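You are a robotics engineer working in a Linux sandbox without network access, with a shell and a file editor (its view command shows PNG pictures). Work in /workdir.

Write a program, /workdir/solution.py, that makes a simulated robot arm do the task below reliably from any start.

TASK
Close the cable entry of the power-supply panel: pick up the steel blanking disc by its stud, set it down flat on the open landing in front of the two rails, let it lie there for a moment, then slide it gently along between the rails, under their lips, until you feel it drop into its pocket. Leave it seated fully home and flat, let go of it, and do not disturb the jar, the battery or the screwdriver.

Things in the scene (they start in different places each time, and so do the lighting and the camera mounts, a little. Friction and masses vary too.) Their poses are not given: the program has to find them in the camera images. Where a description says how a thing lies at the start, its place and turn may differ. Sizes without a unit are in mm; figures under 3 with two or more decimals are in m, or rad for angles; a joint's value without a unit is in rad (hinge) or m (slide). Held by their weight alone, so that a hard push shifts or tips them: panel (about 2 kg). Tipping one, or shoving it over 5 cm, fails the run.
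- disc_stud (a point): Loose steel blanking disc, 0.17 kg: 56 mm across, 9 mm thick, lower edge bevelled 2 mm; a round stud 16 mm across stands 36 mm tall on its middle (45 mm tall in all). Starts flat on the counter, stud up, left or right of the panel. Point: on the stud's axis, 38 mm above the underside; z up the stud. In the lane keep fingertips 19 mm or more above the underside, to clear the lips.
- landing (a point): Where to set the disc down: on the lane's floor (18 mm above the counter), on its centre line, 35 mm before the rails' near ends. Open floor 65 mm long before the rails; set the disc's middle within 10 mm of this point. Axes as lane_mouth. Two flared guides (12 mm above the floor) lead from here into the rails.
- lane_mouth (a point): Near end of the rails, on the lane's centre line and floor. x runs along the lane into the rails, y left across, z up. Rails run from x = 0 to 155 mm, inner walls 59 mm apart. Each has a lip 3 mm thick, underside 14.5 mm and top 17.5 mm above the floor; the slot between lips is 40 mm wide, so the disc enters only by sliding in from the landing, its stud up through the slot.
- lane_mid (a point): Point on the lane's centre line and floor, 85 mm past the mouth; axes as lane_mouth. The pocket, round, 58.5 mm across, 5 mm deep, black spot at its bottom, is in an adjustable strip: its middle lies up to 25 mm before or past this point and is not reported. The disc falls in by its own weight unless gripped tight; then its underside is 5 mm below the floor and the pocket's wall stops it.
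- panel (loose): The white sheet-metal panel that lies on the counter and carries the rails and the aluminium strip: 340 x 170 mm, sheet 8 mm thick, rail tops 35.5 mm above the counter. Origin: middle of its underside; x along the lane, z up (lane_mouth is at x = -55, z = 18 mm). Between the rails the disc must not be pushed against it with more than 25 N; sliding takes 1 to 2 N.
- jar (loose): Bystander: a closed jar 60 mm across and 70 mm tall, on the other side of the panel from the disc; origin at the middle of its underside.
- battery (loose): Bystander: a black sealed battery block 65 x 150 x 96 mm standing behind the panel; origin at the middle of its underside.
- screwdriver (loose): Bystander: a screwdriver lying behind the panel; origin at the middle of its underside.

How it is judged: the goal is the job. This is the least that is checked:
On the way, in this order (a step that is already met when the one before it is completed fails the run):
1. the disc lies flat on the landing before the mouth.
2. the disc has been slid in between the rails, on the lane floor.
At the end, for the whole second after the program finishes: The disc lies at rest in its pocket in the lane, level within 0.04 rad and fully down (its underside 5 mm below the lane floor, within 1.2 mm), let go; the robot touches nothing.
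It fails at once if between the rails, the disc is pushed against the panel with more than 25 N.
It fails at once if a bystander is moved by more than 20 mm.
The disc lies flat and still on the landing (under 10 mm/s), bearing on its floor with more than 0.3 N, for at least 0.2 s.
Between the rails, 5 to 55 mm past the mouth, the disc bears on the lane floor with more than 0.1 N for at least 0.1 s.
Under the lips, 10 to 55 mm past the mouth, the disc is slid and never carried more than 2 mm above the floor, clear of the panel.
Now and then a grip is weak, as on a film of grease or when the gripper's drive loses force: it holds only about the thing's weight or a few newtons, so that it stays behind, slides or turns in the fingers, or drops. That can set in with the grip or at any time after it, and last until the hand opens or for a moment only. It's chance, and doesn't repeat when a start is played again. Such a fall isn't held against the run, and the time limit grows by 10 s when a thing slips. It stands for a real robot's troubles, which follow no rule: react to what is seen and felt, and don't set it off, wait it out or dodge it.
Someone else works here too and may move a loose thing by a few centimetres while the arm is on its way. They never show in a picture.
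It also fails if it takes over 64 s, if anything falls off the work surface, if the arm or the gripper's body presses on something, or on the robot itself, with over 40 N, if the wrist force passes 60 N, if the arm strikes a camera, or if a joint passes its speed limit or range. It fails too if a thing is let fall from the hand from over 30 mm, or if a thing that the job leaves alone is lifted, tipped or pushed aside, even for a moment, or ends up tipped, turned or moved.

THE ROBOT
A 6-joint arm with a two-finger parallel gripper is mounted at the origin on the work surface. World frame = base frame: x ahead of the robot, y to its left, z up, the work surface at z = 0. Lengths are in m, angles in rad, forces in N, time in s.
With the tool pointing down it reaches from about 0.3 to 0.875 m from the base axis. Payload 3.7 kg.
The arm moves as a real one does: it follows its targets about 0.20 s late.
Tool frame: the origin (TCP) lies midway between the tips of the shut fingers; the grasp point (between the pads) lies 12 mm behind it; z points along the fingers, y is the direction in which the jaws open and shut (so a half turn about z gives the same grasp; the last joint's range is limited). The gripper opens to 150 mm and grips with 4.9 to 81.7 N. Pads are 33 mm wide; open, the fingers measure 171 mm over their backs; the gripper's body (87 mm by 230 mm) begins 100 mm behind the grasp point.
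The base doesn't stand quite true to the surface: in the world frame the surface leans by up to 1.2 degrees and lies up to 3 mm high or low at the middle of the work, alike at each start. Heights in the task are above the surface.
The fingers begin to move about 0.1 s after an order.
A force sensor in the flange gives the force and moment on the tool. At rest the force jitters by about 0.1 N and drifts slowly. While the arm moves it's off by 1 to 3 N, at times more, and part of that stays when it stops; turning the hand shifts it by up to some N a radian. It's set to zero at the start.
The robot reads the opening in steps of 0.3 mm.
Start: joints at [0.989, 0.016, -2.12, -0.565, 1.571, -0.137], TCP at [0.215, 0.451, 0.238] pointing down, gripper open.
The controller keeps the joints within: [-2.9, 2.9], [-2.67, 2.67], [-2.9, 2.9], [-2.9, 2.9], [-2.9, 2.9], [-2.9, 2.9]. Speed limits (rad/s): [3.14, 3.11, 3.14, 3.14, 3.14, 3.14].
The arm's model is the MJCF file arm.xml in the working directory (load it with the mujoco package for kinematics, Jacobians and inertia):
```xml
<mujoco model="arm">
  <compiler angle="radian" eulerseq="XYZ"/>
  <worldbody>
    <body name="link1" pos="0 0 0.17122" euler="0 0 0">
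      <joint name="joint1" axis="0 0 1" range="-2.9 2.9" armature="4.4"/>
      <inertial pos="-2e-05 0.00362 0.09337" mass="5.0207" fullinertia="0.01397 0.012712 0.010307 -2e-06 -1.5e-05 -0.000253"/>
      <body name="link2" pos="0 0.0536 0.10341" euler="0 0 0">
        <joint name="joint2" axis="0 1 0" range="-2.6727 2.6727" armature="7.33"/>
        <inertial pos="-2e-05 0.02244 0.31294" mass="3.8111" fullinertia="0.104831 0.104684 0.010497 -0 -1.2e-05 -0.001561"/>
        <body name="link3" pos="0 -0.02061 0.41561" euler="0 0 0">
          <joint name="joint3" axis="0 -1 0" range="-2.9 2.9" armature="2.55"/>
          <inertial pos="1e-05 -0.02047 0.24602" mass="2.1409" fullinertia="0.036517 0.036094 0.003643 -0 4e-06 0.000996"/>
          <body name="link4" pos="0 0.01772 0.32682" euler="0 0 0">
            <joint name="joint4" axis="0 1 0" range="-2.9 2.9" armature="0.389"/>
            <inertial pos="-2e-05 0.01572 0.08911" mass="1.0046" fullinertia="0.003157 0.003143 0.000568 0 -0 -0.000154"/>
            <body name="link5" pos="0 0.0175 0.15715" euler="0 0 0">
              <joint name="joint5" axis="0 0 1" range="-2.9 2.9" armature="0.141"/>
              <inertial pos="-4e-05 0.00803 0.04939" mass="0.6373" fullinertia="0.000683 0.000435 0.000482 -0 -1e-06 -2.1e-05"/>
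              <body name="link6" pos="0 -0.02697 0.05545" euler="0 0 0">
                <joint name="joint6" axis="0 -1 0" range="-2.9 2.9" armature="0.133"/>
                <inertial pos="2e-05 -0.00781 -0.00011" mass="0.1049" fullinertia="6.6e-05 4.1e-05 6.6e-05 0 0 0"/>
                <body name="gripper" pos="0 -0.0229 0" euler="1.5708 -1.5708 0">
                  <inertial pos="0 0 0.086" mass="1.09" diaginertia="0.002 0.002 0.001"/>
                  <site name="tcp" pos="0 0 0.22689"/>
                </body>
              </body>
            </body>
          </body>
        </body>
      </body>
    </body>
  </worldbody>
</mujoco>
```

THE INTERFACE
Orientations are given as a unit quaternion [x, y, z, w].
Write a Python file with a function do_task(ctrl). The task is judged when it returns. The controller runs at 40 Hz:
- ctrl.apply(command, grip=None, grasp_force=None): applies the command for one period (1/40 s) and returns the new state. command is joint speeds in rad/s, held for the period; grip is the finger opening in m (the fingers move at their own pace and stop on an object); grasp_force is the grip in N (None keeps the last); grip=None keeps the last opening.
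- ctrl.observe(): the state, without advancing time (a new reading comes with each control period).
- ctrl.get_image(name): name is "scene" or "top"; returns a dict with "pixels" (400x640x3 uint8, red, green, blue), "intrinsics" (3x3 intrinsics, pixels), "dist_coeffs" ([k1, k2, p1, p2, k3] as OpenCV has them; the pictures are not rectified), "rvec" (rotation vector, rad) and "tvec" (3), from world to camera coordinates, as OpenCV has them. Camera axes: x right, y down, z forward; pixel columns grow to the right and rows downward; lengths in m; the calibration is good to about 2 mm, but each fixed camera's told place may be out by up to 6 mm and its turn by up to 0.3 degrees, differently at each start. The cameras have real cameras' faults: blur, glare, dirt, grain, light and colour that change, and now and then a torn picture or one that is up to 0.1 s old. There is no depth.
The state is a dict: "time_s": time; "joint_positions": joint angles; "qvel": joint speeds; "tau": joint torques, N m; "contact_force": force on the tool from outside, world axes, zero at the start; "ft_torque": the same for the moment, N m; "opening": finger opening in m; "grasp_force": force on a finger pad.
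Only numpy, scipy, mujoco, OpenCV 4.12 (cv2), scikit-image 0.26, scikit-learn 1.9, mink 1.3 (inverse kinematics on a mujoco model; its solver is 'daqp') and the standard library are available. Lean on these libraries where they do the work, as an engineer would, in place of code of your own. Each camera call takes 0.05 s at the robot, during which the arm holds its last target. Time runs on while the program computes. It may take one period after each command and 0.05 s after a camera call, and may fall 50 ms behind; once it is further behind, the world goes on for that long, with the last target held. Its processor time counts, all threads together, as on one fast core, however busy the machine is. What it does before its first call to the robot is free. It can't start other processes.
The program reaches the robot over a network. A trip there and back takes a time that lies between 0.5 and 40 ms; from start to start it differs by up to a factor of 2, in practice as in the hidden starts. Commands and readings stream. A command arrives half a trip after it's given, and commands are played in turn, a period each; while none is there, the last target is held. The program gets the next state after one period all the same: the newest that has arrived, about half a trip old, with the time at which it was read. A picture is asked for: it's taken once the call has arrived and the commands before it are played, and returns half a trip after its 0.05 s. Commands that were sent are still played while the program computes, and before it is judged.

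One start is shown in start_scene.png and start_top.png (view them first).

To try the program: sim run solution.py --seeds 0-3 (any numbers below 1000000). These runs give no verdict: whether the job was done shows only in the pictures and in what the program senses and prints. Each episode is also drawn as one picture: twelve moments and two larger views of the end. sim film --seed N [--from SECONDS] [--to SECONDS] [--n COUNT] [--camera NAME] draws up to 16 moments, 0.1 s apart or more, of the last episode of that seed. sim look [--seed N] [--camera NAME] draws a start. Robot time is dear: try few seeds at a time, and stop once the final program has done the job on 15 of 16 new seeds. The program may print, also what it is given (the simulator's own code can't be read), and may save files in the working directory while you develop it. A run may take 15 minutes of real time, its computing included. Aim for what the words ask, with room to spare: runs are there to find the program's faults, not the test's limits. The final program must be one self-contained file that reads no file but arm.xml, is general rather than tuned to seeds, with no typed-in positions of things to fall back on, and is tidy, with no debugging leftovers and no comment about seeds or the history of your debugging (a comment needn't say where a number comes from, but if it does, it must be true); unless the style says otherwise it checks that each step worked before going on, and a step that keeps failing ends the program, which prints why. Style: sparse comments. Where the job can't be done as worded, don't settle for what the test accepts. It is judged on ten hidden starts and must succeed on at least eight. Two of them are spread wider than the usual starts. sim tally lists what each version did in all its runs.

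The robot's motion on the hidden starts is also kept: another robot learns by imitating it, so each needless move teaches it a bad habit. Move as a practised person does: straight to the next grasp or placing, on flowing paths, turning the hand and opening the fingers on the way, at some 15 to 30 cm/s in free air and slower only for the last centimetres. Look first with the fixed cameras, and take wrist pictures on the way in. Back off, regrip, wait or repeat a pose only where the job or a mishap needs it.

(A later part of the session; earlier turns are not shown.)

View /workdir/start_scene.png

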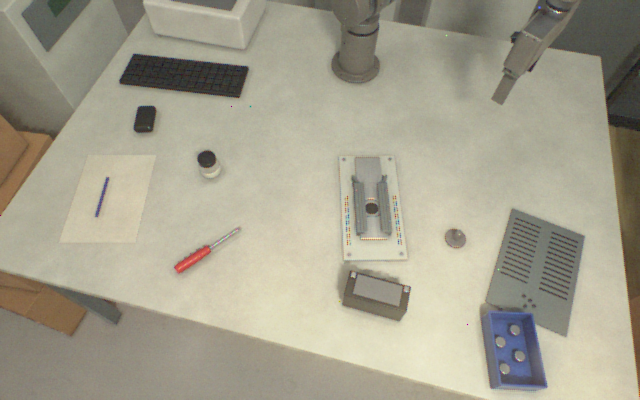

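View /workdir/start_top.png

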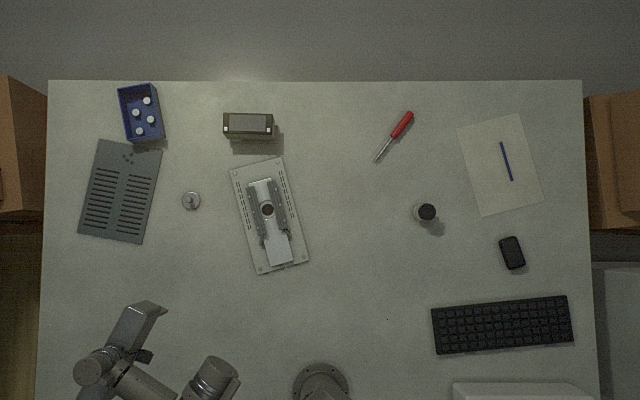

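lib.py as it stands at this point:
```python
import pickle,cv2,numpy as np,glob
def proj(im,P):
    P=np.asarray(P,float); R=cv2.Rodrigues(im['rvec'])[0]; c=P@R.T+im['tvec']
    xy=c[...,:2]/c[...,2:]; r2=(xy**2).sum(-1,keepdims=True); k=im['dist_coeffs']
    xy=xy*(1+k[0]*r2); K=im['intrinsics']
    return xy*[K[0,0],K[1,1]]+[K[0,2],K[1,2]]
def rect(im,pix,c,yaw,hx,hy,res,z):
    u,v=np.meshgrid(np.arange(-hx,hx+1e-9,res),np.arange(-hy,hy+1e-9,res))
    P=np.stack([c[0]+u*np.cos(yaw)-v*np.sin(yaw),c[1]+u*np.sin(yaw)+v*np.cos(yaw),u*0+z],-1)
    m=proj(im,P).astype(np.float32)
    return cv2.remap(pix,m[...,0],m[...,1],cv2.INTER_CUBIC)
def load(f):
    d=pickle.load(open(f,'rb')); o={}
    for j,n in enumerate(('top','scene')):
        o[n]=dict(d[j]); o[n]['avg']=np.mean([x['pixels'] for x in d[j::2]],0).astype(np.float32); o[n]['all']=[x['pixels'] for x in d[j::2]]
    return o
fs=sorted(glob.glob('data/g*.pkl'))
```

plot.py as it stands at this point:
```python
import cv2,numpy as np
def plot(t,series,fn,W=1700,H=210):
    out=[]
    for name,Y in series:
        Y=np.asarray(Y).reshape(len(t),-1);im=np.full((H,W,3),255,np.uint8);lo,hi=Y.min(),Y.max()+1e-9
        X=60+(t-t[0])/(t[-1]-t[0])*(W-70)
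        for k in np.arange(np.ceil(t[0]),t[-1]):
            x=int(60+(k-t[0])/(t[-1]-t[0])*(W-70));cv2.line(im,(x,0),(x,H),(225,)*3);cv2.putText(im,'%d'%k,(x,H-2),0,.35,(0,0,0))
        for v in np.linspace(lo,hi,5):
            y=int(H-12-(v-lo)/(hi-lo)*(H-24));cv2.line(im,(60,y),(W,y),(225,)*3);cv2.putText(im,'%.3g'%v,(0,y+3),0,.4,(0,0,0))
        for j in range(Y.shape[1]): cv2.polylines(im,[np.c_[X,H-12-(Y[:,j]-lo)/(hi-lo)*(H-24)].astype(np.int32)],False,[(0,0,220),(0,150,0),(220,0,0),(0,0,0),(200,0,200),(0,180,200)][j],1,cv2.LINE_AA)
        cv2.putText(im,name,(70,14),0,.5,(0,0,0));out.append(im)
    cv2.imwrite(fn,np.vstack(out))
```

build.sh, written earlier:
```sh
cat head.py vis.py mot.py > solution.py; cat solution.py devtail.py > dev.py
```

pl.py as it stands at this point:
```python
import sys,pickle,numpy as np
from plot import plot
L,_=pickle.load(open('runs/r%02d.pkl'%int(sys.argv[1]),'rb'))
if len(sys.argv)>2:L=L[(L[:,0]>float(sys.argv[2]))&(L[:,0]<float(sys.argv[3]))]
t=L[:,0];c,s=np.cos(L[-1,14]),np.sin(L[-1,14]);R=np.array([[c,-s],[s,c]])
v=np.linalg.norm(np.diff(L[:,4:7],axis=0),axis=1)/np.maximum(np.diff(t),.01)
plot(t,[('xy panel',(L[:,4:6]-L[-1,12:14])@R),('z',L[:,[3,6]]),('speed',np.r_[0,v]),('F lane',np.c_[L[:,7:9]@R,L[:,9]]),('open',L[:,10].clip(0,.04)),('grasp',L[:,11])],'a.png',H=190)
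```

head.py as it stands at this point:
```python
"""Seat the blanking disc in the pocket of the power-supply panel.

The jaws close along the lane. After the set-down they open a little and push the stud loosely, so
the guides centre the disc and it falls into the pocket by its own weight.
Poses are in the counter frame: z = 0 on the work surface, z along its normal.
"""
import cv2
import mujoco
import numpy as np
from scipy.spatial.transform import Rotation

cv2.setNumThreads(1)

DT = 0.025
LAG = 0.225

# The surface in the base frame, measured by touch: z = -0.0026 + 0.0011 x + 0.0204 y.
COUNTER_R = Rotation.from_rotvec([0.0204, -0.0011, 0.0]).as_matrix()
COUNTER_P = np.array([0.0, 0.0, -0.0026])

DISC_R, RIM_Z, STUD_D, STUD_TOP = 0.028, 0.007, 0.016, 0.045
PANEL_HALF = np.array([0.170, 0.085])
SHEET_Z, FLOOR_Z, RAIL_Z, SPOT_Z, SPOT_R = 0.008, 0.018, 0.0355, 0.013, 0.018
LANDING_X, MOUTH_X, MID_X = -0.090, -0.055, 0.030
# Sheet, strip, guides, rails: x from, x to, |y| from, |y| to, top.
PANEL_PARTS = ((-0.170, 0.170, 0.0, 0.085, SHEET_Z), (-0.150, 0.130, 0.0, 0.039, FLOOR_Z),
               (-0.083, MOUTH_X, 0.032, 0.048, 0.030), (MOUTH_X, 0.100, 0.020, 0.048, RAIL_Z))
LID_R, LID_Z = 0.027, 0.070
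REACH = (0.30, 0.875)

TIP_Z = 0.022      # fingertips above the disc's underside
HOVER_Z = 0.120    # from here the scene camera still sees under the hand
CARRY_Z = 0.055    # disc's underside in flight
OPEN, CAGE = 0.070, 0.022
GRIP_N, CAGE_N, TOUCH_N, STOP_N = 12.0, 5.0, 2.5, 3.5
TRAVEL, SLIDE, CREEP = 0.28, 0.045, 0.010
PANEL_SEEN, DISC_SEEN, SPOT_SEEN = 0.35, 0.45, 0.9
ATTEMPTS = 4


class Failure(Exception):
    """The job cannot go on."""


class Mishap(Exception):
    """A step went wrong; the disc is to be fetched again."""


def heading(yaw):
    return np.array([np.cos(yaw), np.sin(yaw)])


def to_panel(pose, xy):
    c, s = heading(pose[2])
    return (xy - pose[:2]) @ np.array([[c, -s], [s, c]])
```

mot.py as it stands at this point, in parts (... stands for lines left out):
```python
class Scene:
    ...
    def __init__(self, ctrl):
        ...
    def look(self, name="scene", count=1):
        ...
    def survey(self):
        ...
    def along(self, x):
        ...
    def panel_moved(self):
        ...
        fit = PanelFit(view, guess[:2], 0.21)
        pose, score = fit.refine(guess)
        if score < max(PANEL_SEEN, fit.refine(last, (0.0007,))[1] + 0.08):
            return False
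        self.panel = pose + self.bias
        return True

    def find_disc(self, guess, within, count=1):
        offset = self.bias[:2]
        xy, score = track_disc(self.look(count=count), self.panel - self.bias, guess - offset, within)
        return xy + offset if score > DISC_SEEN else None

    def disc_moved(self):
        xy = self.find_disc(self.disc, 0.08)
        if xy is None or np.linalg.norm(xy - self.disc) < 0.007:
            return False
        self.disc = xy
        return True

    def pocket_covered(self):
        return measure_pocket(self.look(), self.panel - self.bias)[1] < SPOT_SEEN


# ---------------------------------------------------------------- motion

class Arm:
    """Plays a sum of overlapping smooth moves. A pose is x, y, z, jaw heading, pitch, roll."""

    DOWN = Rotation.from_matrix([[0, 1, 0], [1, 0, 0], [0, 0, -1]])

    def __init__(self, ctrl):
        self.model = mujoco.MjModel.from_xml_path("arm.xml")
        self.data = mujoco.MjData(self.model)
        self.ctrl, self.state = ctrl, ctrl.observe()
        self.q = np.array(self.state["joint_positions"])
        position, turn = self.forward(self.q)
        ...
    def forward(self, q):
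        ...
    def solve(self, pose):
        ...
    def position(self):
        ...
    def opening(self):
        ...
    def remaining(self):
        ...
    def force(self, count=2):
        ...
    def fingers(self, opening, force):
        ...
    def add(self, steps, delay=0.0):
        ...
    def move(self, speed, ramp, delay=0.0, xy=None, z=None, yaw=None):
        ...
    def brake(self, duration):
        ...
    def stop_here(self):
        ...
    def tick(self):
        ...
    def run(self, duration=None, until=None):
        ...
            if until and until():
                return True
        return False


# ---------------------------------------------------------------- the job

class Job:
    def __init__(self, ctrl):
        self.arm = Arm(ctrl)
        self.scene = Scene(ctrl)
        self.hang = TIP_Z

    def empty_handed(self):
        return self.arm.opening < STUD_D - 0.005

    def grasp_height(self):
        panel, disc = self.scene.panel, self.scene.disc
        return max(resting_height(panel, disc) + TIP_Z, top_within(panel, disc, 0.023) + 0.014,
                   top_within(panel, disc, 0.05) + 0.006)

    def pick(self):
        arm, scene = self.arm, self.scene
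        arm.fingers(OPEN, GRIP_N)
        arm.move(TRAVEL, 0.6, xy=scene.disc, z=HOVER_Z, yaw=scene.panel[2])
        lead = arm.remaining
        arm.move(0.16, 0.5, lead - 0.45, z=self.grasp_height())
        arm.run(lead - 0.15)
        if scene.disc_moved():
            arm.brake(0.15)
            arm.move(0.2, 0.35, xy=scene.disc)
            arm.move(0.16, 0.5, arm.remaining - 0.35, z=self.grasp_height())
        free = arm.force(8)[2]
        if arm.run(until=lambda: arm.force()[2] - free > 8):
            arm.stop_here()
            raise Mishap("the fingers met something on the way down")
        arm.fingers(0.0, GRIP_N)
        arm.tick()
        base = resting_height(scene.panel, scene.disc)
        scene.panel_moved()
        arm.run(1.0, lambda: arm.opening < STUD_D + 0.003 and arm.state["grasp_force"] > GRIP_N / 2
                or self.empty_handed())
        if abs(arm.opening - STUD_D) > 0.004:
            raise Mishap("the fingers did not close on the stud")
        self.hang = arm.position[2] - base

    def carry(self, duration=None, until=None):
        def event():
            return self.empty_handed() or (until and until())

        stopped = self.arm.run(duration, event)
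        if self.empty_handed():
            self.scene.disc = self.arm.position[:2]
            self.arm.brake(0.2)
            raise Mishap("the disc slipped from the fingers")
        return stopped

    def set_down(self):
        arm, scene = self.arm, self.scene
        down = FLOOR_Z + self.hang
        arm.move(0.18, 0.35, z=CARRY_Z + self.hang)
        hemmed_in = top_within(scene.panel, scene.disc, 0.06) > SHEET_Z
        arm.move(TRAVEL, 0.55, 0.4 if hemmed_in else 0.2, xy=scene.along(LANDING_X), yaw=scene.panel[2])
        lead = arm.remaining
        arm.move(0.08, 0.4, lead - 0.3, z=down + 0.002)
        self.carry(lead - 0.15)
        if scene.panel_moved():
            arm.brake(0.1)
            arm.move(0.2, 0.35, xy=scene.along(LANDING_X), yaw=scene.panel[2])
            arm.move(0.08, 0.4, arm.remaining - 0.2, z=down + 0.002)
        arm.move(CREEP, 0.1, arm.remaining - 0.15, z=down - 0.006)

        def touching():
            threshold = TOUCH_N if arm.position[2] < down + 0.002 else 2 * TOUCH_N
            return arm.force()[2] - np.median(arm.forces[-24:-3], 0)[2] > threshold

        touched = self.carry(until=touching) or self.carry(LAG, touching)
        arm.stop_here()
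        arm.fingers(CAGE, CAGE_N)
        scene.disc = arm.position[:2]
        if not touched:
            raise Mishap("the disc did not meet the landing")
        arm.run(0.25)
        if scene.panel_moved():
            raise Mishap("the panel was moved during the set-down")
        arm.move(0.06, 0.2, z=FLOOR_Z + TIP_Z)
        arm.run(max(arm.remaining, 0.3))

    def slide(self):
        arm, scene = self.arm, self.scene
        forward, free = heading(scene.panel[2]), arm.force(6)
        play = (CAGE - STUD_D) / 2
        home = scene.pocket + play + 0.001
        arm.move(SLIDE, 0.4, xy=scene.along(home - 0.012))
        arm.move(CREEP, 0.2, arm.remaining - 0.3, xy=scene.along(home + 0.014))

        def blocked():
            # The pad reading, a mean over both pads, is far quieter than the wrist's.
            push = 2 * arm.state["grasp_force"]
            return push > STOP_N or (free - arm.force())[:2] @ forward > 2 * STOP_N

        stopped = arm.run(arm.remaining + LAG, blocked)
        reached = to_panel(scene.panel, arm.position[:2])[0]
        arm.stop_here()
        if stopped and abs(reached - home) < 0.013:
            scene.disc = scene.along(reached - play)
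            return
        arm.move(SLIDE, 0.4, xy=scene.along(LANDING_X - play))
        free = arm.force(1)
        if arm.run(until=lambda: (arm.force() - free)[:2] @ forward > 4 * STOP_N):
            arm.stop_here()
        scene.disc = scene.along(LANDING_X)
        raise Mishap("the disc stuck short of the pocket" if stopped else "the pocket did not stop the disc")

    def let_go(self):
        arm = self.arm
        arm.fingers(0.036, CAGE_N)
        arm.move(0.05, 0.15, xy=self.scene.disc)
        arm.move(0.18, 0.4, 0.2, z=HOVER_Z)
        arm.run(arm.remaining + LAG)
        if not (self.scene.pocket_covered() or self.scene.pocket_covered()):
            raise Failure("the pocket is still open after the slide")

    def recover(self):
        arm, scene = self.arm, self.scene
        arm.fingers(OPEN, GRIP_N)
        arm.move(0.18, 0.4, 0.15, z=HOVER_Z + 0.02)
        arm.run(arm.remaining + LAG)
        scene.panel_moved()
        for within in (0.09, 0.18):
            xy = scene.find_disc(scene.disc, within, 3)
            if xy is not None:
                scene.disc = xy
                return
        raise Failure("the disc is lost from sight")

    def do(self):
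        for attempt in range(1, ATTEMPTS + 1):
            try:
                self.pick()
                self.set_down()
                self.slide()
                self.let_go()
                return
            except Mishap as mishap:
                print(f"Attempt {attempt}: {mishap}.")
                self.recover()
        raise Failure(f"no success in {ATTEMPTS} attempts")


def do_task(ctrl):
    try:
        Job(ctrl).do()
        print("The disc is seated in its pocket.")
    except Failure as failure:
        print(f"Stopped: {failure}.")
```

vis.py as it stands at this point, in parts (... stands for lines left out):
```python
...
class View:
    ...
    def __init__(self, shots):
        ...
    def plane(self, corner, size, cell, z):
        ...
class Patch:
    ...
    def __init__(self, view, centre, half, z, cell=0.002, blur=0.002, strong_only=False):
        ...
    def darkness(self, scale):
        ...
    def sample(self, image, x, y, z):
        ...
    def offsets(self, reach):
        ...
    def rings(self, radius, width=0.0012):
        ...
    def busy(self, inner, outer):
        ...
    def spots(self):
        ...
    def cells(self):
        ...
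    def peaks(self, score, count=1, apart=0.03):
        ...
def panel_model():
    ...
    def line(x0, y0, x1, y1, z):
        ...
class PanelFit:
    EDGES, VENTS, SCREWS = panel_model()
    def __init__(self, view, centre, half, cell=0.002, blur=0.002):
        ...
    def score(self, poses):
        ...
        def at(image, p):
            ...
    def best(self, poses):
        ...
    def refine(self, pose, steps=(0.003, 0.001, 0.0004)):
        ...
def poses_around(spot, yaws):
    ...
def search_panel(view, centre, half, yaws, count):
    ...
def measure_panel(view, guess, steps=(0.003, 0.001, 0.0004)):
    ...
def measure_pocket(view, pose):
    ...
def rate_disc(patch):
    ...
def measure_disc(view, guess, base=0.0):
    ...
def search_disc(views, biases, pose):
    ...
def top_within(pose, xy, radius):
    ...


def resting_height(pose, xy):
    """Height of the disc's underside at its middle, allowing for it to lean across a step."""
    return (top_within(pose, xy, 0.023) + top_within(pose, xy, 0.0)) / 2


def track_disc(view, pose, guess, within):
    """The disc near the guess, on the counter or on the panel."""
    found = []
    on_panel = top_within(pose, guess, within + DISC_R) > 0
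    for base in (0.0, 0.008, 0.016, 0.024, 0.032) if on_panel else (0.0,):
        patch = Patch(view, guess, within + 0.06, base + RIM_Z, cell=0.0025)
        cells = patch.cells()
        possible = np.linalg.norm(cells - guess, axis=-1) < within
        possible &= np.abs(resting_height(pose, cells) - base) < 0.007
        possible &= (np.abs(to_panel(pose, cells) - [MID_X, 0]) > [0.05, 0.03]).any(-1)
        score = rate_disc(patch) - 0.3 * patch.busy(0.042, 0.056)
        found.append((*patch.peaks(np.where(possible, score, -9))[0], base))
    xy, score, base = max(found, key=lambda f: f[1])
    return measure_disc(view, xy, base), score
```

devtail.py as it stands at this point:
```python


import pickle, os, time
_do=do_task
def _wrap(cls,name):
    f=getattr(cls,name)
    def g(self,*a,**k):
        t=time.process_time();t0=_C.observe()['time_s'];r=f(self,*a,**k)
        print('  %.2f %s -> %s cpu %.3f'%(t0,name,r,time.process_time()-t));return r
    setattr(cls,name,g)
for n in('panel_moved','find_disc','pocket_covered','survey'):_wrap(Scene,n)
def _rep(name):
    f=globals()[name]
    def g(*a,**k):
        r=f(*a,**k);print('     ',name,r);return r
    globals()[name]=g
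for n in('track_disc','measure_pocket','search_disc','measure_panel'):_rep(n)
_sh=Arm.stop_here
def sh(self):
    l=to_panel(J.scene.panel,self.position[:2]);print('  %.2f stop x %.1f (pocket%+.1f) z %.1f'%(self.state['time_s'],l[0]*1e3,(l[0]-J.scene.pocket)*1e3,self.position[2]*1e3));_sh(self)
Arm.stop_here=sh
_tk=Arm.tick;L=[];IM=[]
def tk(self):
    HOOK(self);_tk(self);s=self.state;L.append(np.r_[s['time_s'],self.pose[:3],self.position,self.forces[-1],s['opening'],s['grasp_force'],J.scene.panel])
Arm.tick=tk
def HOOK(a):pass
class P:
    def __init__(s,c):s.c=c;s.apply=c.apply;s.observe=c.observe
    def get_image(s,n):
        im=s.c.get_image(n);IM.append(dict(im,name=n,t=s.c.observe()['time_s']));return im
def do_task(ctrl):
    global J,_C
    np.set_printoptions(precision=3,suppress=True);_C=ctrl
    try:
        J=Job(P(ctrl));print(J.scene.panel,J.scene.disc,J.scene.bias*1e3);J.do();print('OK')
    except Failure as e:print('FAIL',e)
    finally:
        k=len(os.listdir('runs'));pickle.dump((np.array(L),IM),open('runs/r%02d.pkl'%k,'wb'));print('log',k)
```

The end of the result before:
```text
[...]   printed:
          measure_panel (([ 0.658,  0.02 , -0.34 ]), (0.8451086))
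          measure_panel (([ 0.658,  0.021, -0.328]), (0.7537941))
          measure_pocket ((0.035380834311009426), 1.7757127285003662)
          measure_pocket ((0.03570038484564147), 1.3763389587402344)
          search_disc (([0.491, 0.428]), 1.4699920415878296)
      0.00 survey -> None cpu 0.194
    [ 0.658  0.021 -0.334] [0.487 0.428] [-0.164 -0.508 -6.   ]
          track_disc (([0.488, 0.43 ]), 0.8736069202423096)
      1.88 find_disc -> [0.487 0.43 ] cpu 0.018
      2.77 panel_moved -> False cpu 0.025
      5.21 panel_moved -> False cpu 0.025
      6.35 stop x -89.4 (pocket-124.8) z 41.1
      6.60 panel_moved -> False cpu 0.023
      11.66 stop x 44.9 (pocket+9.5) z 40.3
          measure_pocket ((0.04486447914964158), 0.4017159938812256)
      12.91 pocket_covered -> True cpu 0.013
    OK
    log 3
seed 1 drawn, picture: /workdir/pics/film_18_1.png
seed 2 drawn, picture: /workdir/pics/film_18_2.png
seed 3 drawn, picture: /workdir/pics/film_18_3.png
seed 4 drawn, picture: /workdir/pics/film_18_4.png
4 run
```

```bash
cd /workdir; python - <<'E'
import pickle,numpy as np
for k,t,d in((4,3.2,(.52,-.243)),(1,1.3,(.493,.359))):
    L,_=pickle.load(open('runs/r%02d.pkl'%k,'rb'))
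    for dt in(0,-.25):
        i=np.argmin(abs(L[:,0]-t-dt));print(k,dt,L[i,4:7].round(3),np.linalg.norm(L[i,4:7]-[*d,.038]).round(3))
s=open('head.py').read()
s=s.replace("OPEN, CAGE = 0.070, 0.022","OPEN, CAGE = 0.090, 0.022");open('head.py','w').write(s)
s=open('mot.py').read()
s=s.replace("top_within(panel, disc, 0.05) + 0.006","top_within(panel, disc, OPEN / 2 + 0.018) + 0.006")
s=s.replace("""        if arm.run(until=lambda: arm.force()[2] - free > 8):""","""        if arm.run(arm.remaining - 0.1, lambda: arm.force()[2] - free > 8):""")
s=s.replace("""        arm.fingers(0.0, GRIP_N)
        arm.tick()
""","""        arm.fingers(0.0, GRIP_N)
        arm.run()
""")
open('mot.py','w').write(s)
E
sh build.sh; cat > inj.py <<'E'

ST={'n':0,'mode':None}
def HOOK(a):
    if ST['mode'] is None: ST['mode']=MODES[int(J.scene.panel[0]*1e4)%len(MODES)]
    y=abs(to_panel(J.scene.panel,a.position[:2])[1]);m=ST['mode']
    if ST['n']==0 and a.state['grasp_force']>10 and (a.position[2]>.026 if m=='stay' else y<m):
        ST['n']=1;print('  inject',m,a.state['time_s'])
    if 0<ST['n']<9:
        ST['n']+=1;a.grip=.0185 if ST['n']<9 else 0.
E
mk(){ cat dev.py inj.py > dev2.py; echo "MODES=$1" >> dev2.py; }
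mk "['stay']"; sim run dev2.py --seeds 5 | sed 's/np.float..//g;s/array//g' | grep -v measure_; mk "[0.16]"; sim run dev2.py --seeds 6 | sed 's/np.float..//g;s/array//g'| grep -v measure_
```

```text
4 0 [ 0.465 -0.116  0.141] 0.173
4 -0.25 [ 0.437 -0.053  0.151] 0.236
1 0 [0.29  0.431 0.203] 0.271
1 -0.25 [0.237 0.45  0.224] 0.33
seed 5: ran (17.11 s, 0.12 s of it while the program computed)
  peaks (forces smoothed over 0.04 s; joint_speed as a share of its limit): {'wrist_N': 8.22, 'joint_speed': 0.23}
  printed:
          search_disc (([0.427, 0.383]), 1.6445409059524536)
      0.00 survey -> None cpu 0.268
    [ 0.552  0.015 -0.171] [0.427 0.385] [ 0.7  1.8 -4.8]
          track_disc (([0.426, 0.382]), 0.7659868001937866)
      1.74 find_disc -> [0.427 0.384] cpu 0.030
      2.59 panel_moved -> False cpu 0.020
      inject stay 3.425
    Attempt 1: the disc slipped from the fingers.
      4.90 panel_moved -> False cpu 0.024
          track_disc (([0.423, 0.38 ]), 0.8692725300788879)
      4.95 find_disc -> [0.423 0.382] cpu 0.043
          track_disc (([0.425, 0.38 ]), 0.7089831233024597)
      5.89 find_disc -> [0.425 0.382] cpu 0.027
      6.74 panel_moved -> False cpu 0.028
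      9.07 panel_moved -> False cpu 0.021
      10.18 stop x -89.4 (pocket-96.1) z 40.9
      10.43 panel_moved -> False cpu 0.024
      14.51 stop x 12.6 (pocket+5.9) z 40.3
      15.76 pocket_covered -> True cpu 0.018
    OK
    log 5
seed 5 drawn, picture: /workdir/pics/film_19_5.png
1 run
seed 6: ran (20.54 s, 0.17 s of it while the program computed)
  peaks (forces smoothed over 0.04 s; joint_speed as a share of its limit): {'wrist_N': 7.63, 'joint_speed': 0.3}
  printed:
          search_disc (([ 0.456, -0.31 ]), 1.5405329465866089)
      0.00 survey -> None cpu 0.238
    [ 0.521  0.075 -0.097] [ 0.451 -0.309] [-2.257 -2.18   1.2  ]
          track_disc (([ 0.458, -0.305]), 0.7900086641311646)
      3.75 find_disc -> [ 0.456 -0.307] cpu 0.018
      4.60 panel_moved -> False cpu 0.021
      inject 0.16 6.5833
    Attempt 1: the disc slipped from the fingers.
      8.06 panel_moved -> False cpu 0.024
          track_disc (([ 0.452, -0.016]), 0.6753329634666443)
      8.11 find_disc -> [ 0.45  -0.018] cpu 0.090
          track_disc (([ 0.442, -0.017]), 0.4735409617424011)
      9.12 find_disc -> [ 0.44  -0.019] cpu 0.071
      10.03 panel_moved -> False cpu 0.022
      11.65 panel_moved -> False cpu 0.020
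      12.63 stop x -89.2 (pocket-143.2) z 57.7
      12.88 panel_moved -> False cpu 0.020
      17.93 stop x 57.6 (pocket+3.5) z 40.3
      19.18 pocket_covered -> True cpu 0.015
    OK
    log 6
seed 6 drawn, picture: /workdir/pics/film_20_6.png
1 run
```

```bash
cd /workdir; sim film --seed 6 --from 6.6 --to 14 --n 12 --camera scene; cat > crop.py <<'E'
import pickle,sys,cv2,numpy as np
L,IM=pickle.load(open('runs/r%02d.pkl'%int(sys.argv[1]),'rb'))
from lib import proj
IM=[i for i in IM if i['name']=='scene'][2:]
p=L[-1,12:15];c=proj(IM[0],np.r_[p[:2]-.05*np.array([np.cos(p[2]),np.sin(p[2])]),0]).astype(int)
T=[]
for i in IM:
    g=cv2.resize(np.ascontiguousarray(i['pixels'][c[1]-65:c[1]+65,c[0]-75:c[0]+75,::-1]),None,fx=3,fy=3,interpolation=cv2.INTER_CUBIC);cv2.putText(g,'%.2f'%i['t'],(0,20),0,.7,(0,0,255),2);T.append(g)
while len(T)%4:T.append(T[0]*0)
cv2.imwrite('a.png',np.vstack([np.hstack(T[i:i+4]) for i in range(0,len(T),4)]))
E
python crop.py 6
```

View /workdir/a.png

```text
picture: /workdir/pics/part_0_6.png
```

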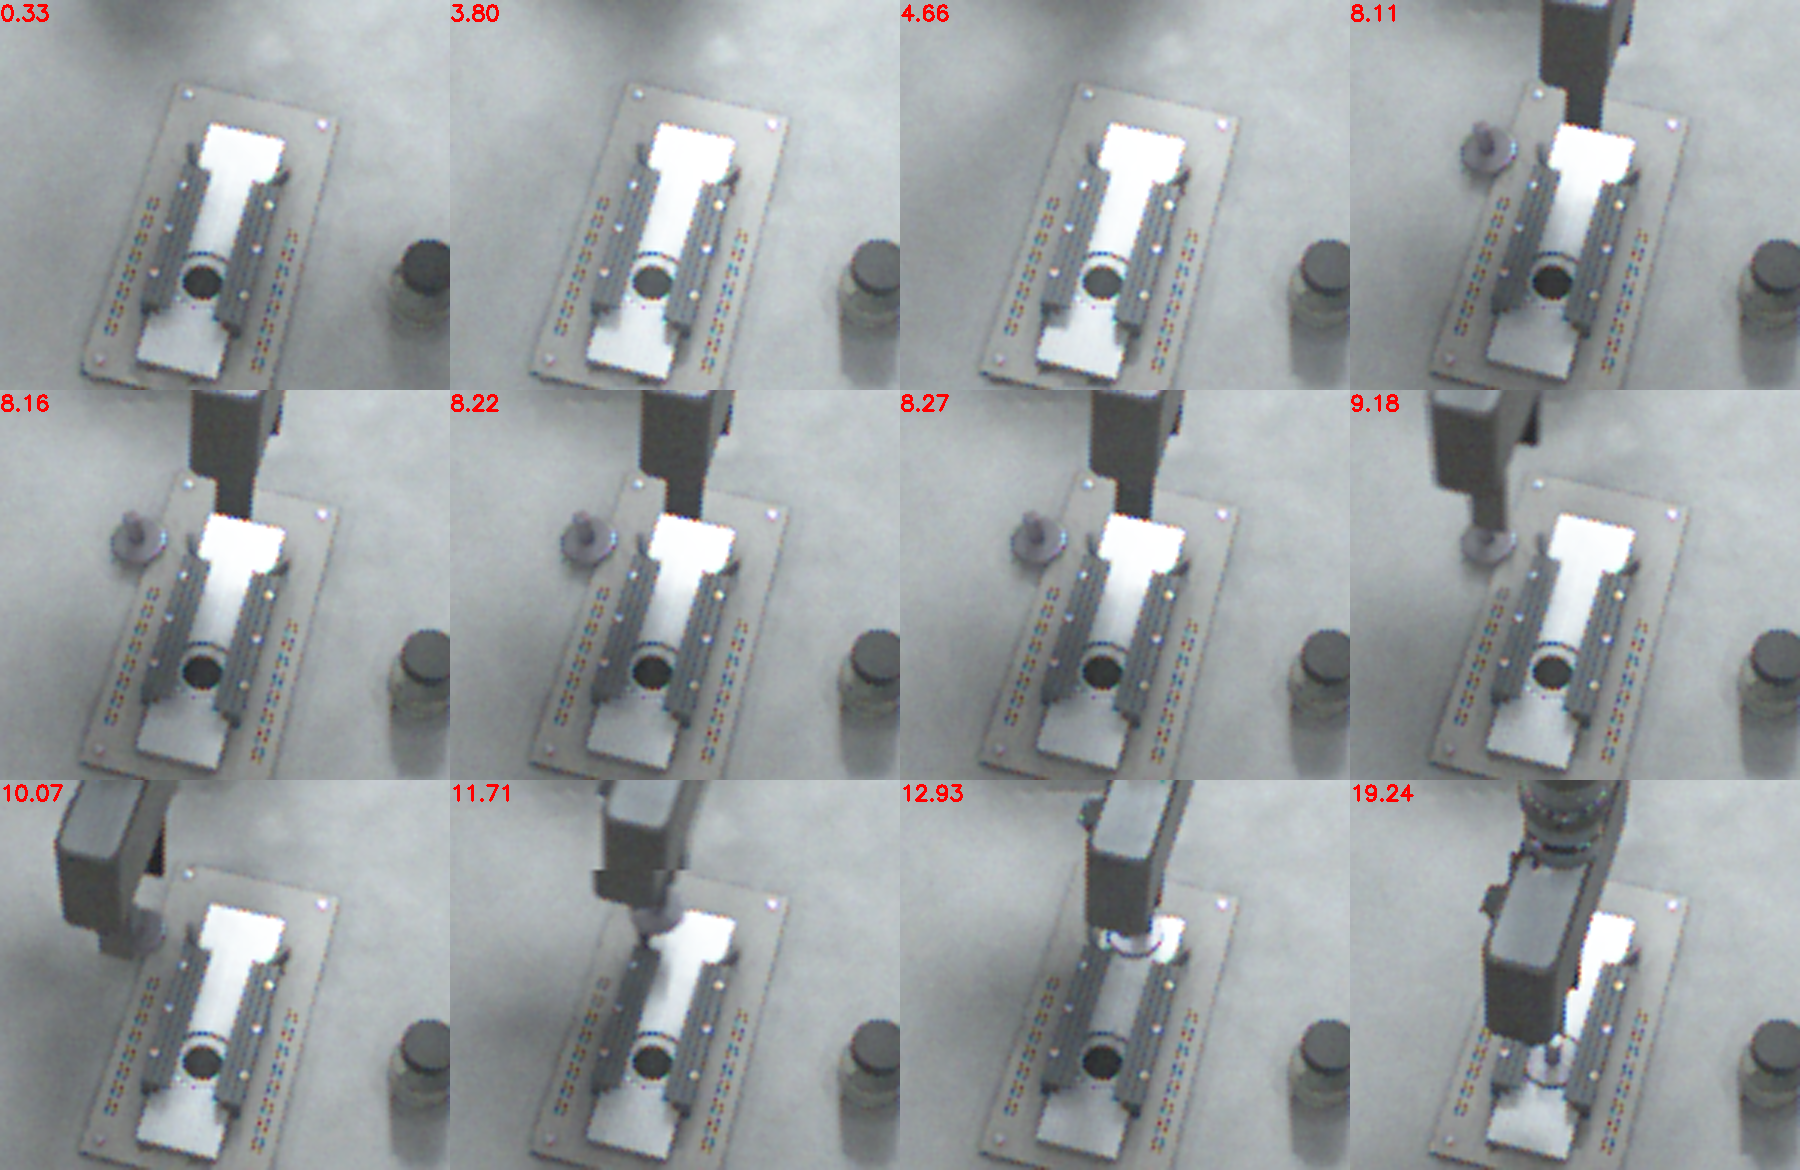

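```bash
cd /workdir; cat > pad.py <<'E'
import pickle,numpy as np,sys
from plot import plot
S=[];x=np.arange(-130,0,.25)
for k in sys.argv[1:]:
    L,_=pickle.load(open('runs/r%02d.pkl'%int(k),'rb'));h=np.array([np.cos(L[-1,14]),np.sin(L[-1,14])]);a=(L[:,4:6]-L[-1,12:14])@h*1e3
    e=np.where(L[:,11]>1.7)[0][-1];b=np.where(L[:,11]>4.9)[0][-1]+25
    S.append((k,np.interp(x,np.maximum.accumulate(a[b:e])-a[e],2*L[b:e,11]).clip(0,2.5)))
plot(x/10,S,'a.png',H=130)
E
python pad.py 0 1 2 3 4 5 6
```

View /workdir/a.png

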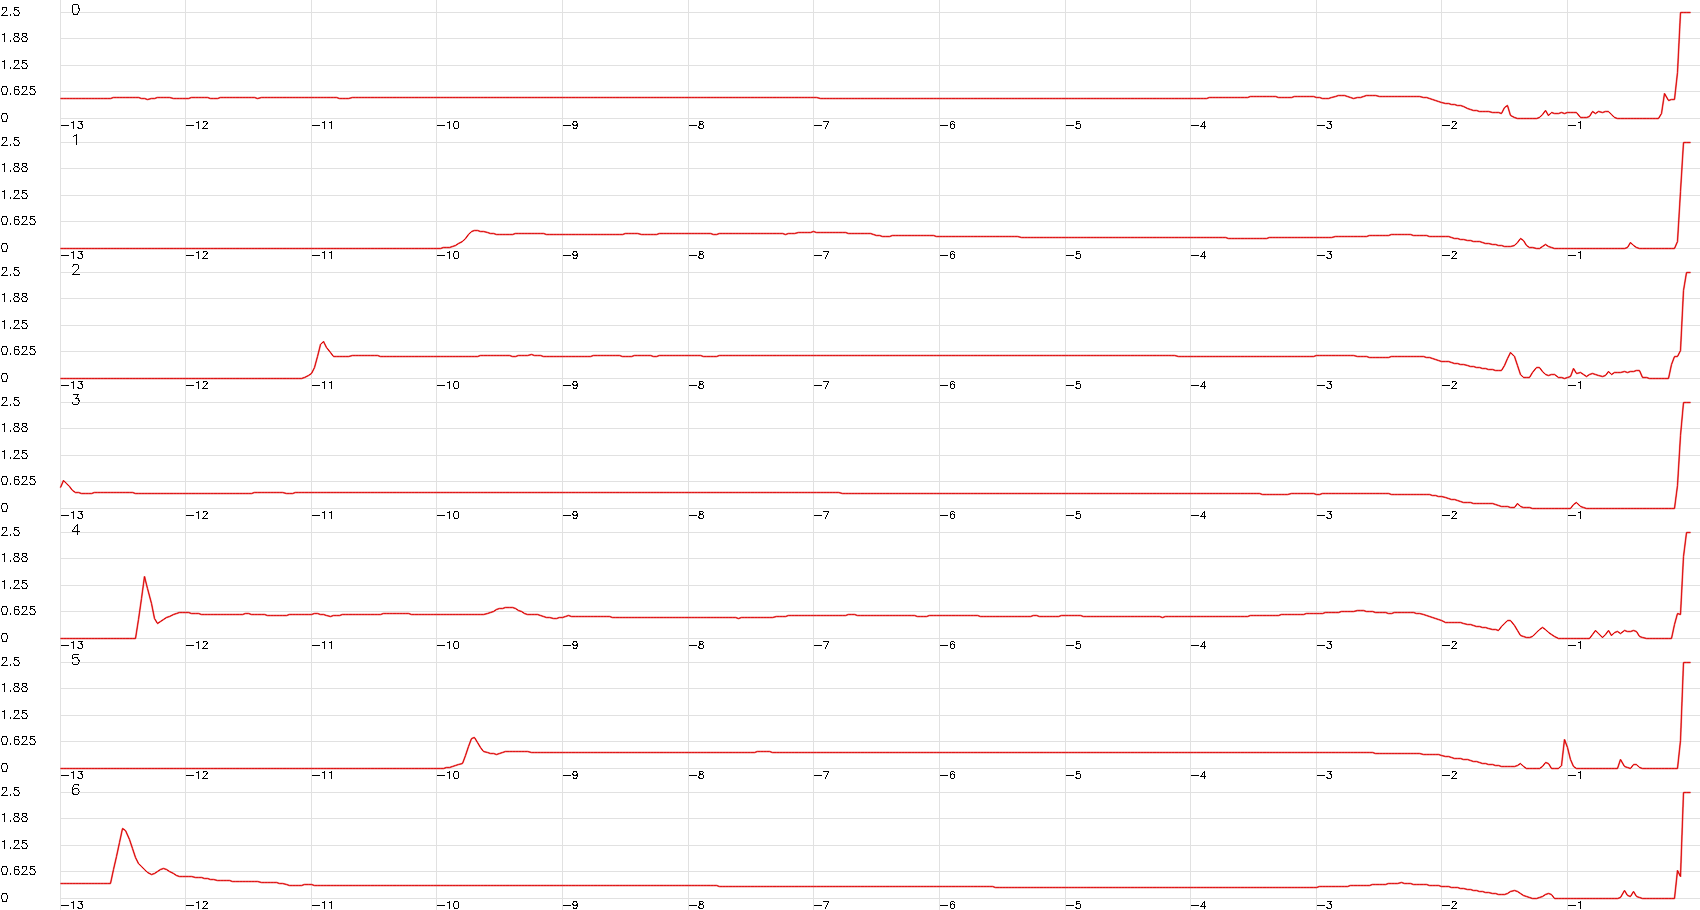

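```bash
cd /workdir; python - <<'E'
s=open('head.py').read()
s=s.replace("OPEN, CAGE = 0.090","OPEN, CAGE = 0.080").replace("HOVER_Z = 0.120","HOVER_Z = 0.135")
open('head.py','w').write(s)

s=open('vis.py').read()
a=s.index("def track_disc")
s=s[:a]+'''def stud_lean(pose, xy):
    """How far the stud stands off the middle of a disc that leans across a step."""
    around = heading(np.arange(16) * np.pi / 8).T
    uphill = top_within(pose, xy + 0.023 * around, 0.0) @ around
    rise = top_within(pose, xy, 0.023) - top_within(pose, xy, 0.0)
    return -0.4 * rise * uphill / (np.linalg.norm(uphill) + 0.001)


def track_disc(view, pose, guess, within, bases):
    """The disc near the guess, lying at one of the given heights."""
    found = []
    for base in bases:
        patch = Patch(view, guess, within + 0.06, base + RIM_Z, cell=0.0025)
        cells = patch.cells()
        possible = np.linalg.norm(cells - guess, axis=-1) < within
        possible &= np.abs(resting_height(pose, cells) - base) < 0.007
        possible &= (np.abs(to_panel(pose, cells) - [MID_X, 0]) > [0.05, 0.03]).any(-1)
        score = rate_disc(patch) - 0.3 * patch.busy(0.042, 0.056)
        found.append((*patch.peaks(np.where(possible, score, -9))[0], base))
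    xy, score, base = max(found, key=lambda f: f[1])
    return measure_disc(view, xy, base), score


'''
open('vis.py','w').write(s)

s=open('mot.py').read()
a=s.index("    def find_disc");b=s.index("    def pocket_covered")
s=s[:a]+'''    def disc_moved(self):
        offset = self.bias[:2]
        xy, score = track_disc(self.look(), self.panel - self.bias, self.disc - offset, 0.08, [0.0])
        if score < DISC_SEEN or np.linalg.norm(xy + offset - self.disc) < 0.007:
            return False
        self.disc = xy + offset
        return True

    def find_disc_again(self):
        view, offset = self.look(count=3), self.bias[:2]
        for within in (0.09, 0.18):
            xy, score = track_disc(view, self.panel - self.bias, self.disc - offset, within,
                                   np.arange(0.0, RAIL_Z, 0.008))
            if score > DISC_SEEN:
                self.disc = xy + offset
                return True
        return False

'''+s[b:]
a=s.index("class Job");b=s.index("def do_task")
s=s[:a]+'''class Job:
    def __init__(self, ctrl):
        self.arm = Arm(ctrl)
        self.scene = Scene(ctrl)
        self.hang = TIP_Z

    def empty_handed(self):
        return self.arm.opening < STUD_D - 0.005

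    def grasp_point(self):
        panel, disc = self.scene.panel, self.scene.disc
        z = max(resting_height(panel, disc) + TIP_Z, top_within(panel, disc, 0.023) + 0.014,
                top_within(panel, disc, OPEN / 2 + 0.02) + 0.005)
        return disc + stud_lean(panel, disc), z

    def pick(self, look_on_the_way):
        arm, scene = self.arm, self.scene
        xy, z = self.grasp_point()
        arm.fingers(OPEN, GRIP_N)
        arm.move(TRAVEL, 0.6, xy=xy, z=HOVER_Z, yaw=scene.panel[2])
        lead = arm.remaining
        arm.move(0.17, 0.5, lead - 0.45, z=z)
        arm.run(lead - 0.15)
        if look_on_the_way and scene.disc_moved():
            xy, z = self.grasp_point()
            arm.brake(0.15)
            arm.move(0.2, 0.35, xy=xy)
            arm.move(0.17, 0.5, arm.remaining - 0.45, z=z)
        free = arm.force(8)[2]
        if arm.run(arm.remaining - 0.1, lambda: arm.force()[2] - free > 8):
            arm.stop_here()
            raise Mishap("the fingers met something on the way down")
        arm.fingers(0.0, GRIP_N)
        arm.run()
        base = resting_height(scene.panel, scene.disc)
        scene.panel_moved()
        arm.run(1.0, lambda: self.empty_handed() or (
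            arm.opening < STUD_D + 0.003 and arm.state["grasp_force"] > GRIP_N / 2))
        if abs(arm.opening - STUD_D) > 0.004:
            raise Mishap("the fingers did not close on the stud")
        self.hang = arm.position[2] - base

    def carry(self, duration=None, until=lambda: False):
        stopped = self.arm.run(duration, lambda: self.empty_handed() or until())
        if self.empty_handed():
            self.scene.disc = self.arm.position[:2]
            self.arm.brake(0.2)
            raise Mishap("the disc slipped from the fingers")
        return stopped

    def set_down(self):
        arm, scene = self.arm, self.scene
        down = FLOOR_Z + self.hang
        hemmed_in = top_within(scene.panel, scene.disc, 0.06) > SHEET_Z
        arm.move(0.18, 0.35, z=CARRY_Z + self.hang)
        arm.move(TRAVEL, 0.55, 0.4 if hemmed_in else 0.2, xy=scene.along(LANDING_X), yaw=scene.panel[2])
        lead = arm.remaining
        arm.move(0.08, 0.4, lead - 0.3, z=down + 0.002)
        self.carry(lead - 0.15)
        if scene.panel_moved():
            arm.brake(0.1)
            arm.move(0.2, 0.35, xy=scene.along(LANDING_X), yaw=scene.panel[2])
            arm.move(0.08, 0.4, arm.remaining - 0.2, z=down + 0.002)
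        arm.move(CREEP, 0.1, arm.remaining - 0.15, z=max(down - 0.008, FLOOR_Z + 0.016))

        def touching():
            threshold = TOUCH_N if arm.position[2] < down + 0.002 else 2 * TOUCH_N
            return arm.force()[2] - np.median(arm.forces[-24:-3], 0)[2] > threshold

        touched = self.carry(arm.remaining + LAG, touching)
        arm.stop_here()
        scene.disc = arm.position[:2]
        if not touched:
            raise Mishap("the disc did not meet the landing")
        if hemmed_in and arm.position[2] > down + 0.008:
            raise Mishap("the disc may have come down on a guide")

    def let_rest(self):
        arm, scene = self.arm, self.scene
        arm.fingers(CAGE, CAGE_N)
        arm.run(0.25)
        if scene.panel_moved():
            raise Mishap("the panel was moved during the set-down")
        arm.move(0.06, 0.2, z=FLOOR_Z + TIP_Z)
        arm.run(arm.remaining + 0.1)

    def slide(self):
        arm, scene = self.arm, self.scene
        forward, free = heading(scene.panel[2]), arm.force(6)
        play = (CAGE - STUD_D) / 2
        home = scene.pocket + play + 0.001
        arm.move(SLIDE, 0.4, xy=scene.along(home - 0.012))
        arm.move(CREEP, 0.2, arm.remaining - 0.3, xy=scene.along(home + 0.016))
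        places, pushes = [], []

        def blocked():
            # The pad reading, a mean over both pads, is far quieter than the wrist's.
            places.append(to_panel(scene.panel, arm.position[:2])[0])
            pushes.append(2 * arm.state["grasp_force"])
            return np.mean(pushes[-2:]) > STOP_N or (free - arm.force())[:2] @ forward > 2 * STOP_N

        stopped = arm.run(arm.remaining + LAG, blocked)
        arm.stop_here()
        if stopped and abs(places[-1] - home) < 0.02:
            # The push fades as the disc tips into the pocket, just before the wall stops it.
            to_go, push = places[-1] - np.array(places), np.array(pushes)
            if push[to_go < 0.018].min() <= 0.5 * np.median(push[to_go > 0.025]):
                scene.disc = scene.along(places[-1] - play)
                return
        arm.move(SLIDE, 0.4, xy=scene.along(LANDING_X - play))
        arm.run(0.4)
        if arm.run(arm.remaining + LAG, lambda: 2 * arm.state["grasp_force"] > STOP_N):
            arm.stop_here()
            arm.run()
            raise Failure("the disc is jammed in the lane")
        scene.disc = scene.along(LANDING_X)
        raise Mishap("the disc was not felt to drop into the pocket")

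    def let_go(self):
        arm, scene = self.arm, self.scene
        arm.fingers(0.036, CAGE_N)
        arm.move(0.05, 0.15, xy=scene.disc)
        arm.move(0.18, 0.4, 0.2, z=HOVER_Z)
        arm.move(0.12, 0.3, 0.55, xy=scene.disc - 0.04 * heading(scene.panel[2]))
        arm.run(arm.remaining + LAG)
        if not scene.pocket_covered():
            raise Failure("the pocket is still open after the slide")

    def recover(self):
        arm, scene = self.arm, self.scene
        arm.fingers(OPEN / 2 if arm.opening < OPEN / 2 else OPEN, GRIP_N)
        arm.move(0.2, 0.4, 0.1, z=HOVER_Z + 0.03)
        arm.run(arm.remaining + LAG)
        scene.panel_moved()
        if not (scene.find_disc_again() or scene.find_disc_again()):
            raise Failure("the disc is lost from sight")

    def do(self):
        scene = self.scene
        for attempt in range(1, ATTEMPTS + 1):
            try:
                self.pick(look_on_the_way=attempt == 1)
                if np.linalg.norm(scene.disc - scene.along(LANDING_X)) > 0.005:
                    self.set_down()
                self.let_rest()
                self.slide()
                self.let_go()
                return
            except Mishap as mishap:
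                print(f"Attempt {attempt}: {mishap}.")
                self.recover()
        raise Failure(f"no success in {ATTEMPTS} attempts")


'''+s[b:]
s=s.replace("measure_pocket(self.look(), self","measure_pocket(self.look(), self")
open('mot.py','w').write(s)
s=open('devtail.py').read()
s=s.replace("'find_disc',","'disc_moved','find_disc_again',")
open('devtail.py','w').write(s)
E
sh build.sh; cat > r.sh <<'E'
sim run $1 --seeds $2 | sed 's/np.float..//g;s/array//g;s/peaks.*limit)://' | grep -v -E "drawn|printed|moved -> False|${3:-zzz}"
E
mk(){ cat dev.py inj.py > dev2.py; echo "MODES=$1" >> dev2.py; }
mk "[0.115]"; sh r.sh dev2.py 7 measure_; mk "[0.085]"; sh r.sh dev2.py 8 measure_;  mk "[0.045]"; sh r.sh dev2.py 11 measure_
```

```text
seed 7: ran (19.86 s, 0.21 s of it while the program computed)
   {'wrist_N': 8.68, 'joint_speed': 0.27}
          search_disc (([ 0.488, -0.208]), 1.8909621238708496)
      0.00 survey -> None cpu 0.282
    [ 0.544  0.039 -0.218] [ 0.491 -0.21 ] [ 2.777 -2.425 -0.2  ]
          track_disc (([ 0.49 , -0.207]), 1.0534229278564453)
      inject 0.115 5.9667
    Attempt 1: the disc slipped from the fingers.
          track_disc (([0.383, 0.009]), 0.31755220890045166)
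          track_disc (([ 0.432, -0.074]), 0.9987596273422241)
      7.64 find_disc_again -> True cpu 0.220
      12.31 stop x -89.2 (pocket-108.7) z 41.1
      17.12 stop x 27.3 (pocket+7.7) z 40.2
      18.49 pocket_covered -> True cpu 0.012
    OK
    log 7
1 run
seed 8: ran (21.38 s, 0.12 s of it while the program computed)
   {'wrist_N': 8.87, 'joint_speed': 0.35}; upsets: ['disc was moved 16 mm at 1.8 s']
          search_disc (([0.478, 0.269]), 1.4470778703689575)
      0.00 survey -> None cpu 0.274
    [0.522 0.072 0.227] [0.474 0.266] [-2.591  0.063  0.8  ]
          track_disc (([0.489, 0.279]), 0.9591403007507324)
      2.06 disc_moved -> True cpu 0.028
      inject 0.085 4.75
    Attempt 1: the disc slipped from the fingers.
          track_disc (([0.433, 0.059]), 0.603247880935669)
      6.35 find_disc_again -> True cpu 0.089
    Attempt 2: the disc slipped from the fingers.
          track_disc (([0.442, 0.06 ]), 0.5203945636749268)
      9.94 find_disc_again -> True cpu 0.093
      13.76 stop x -89.5 (pocket-137.9) z 41.5
      18.65 stop x 50.3 (pocket+1.8) z 40.2
      20.02 pocket_covered -> True cpu 0.008
    OK
    log 8
1 run
seed 11: ran (18.14 s, 0.07 s of it while the program computed)
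   {'wrist_N': 46.17, 'joint_speed': 0.23}
          search_disc (([0.486, 0.343]), 1.5379064083099365)
      0.00 survey -> None cpu 0.186
    [ 0.611 -0.07  -0.374] [0.483 0.34 ] [-1.8  1.5  0. ]
          track_disc (([0.486, 0.34 ]), 0.8696505427360535)
      inject 0.045 5.0833
    Attempt 1: the disc slipped from the fingers.
          track_disc (([ 0.506, -0.026]), 0.6031520366668701)
      6.84 find_disc_again -> True cpu 0.094
      10.68 stop x -89.2 (pocket-102.2) z 41.2
      15.42 stop x 21.7 (pocket+8.8) z 40.3
      16.79 pocket_covered -> True cpu 0.014
    OK
    log 9
1 run
```

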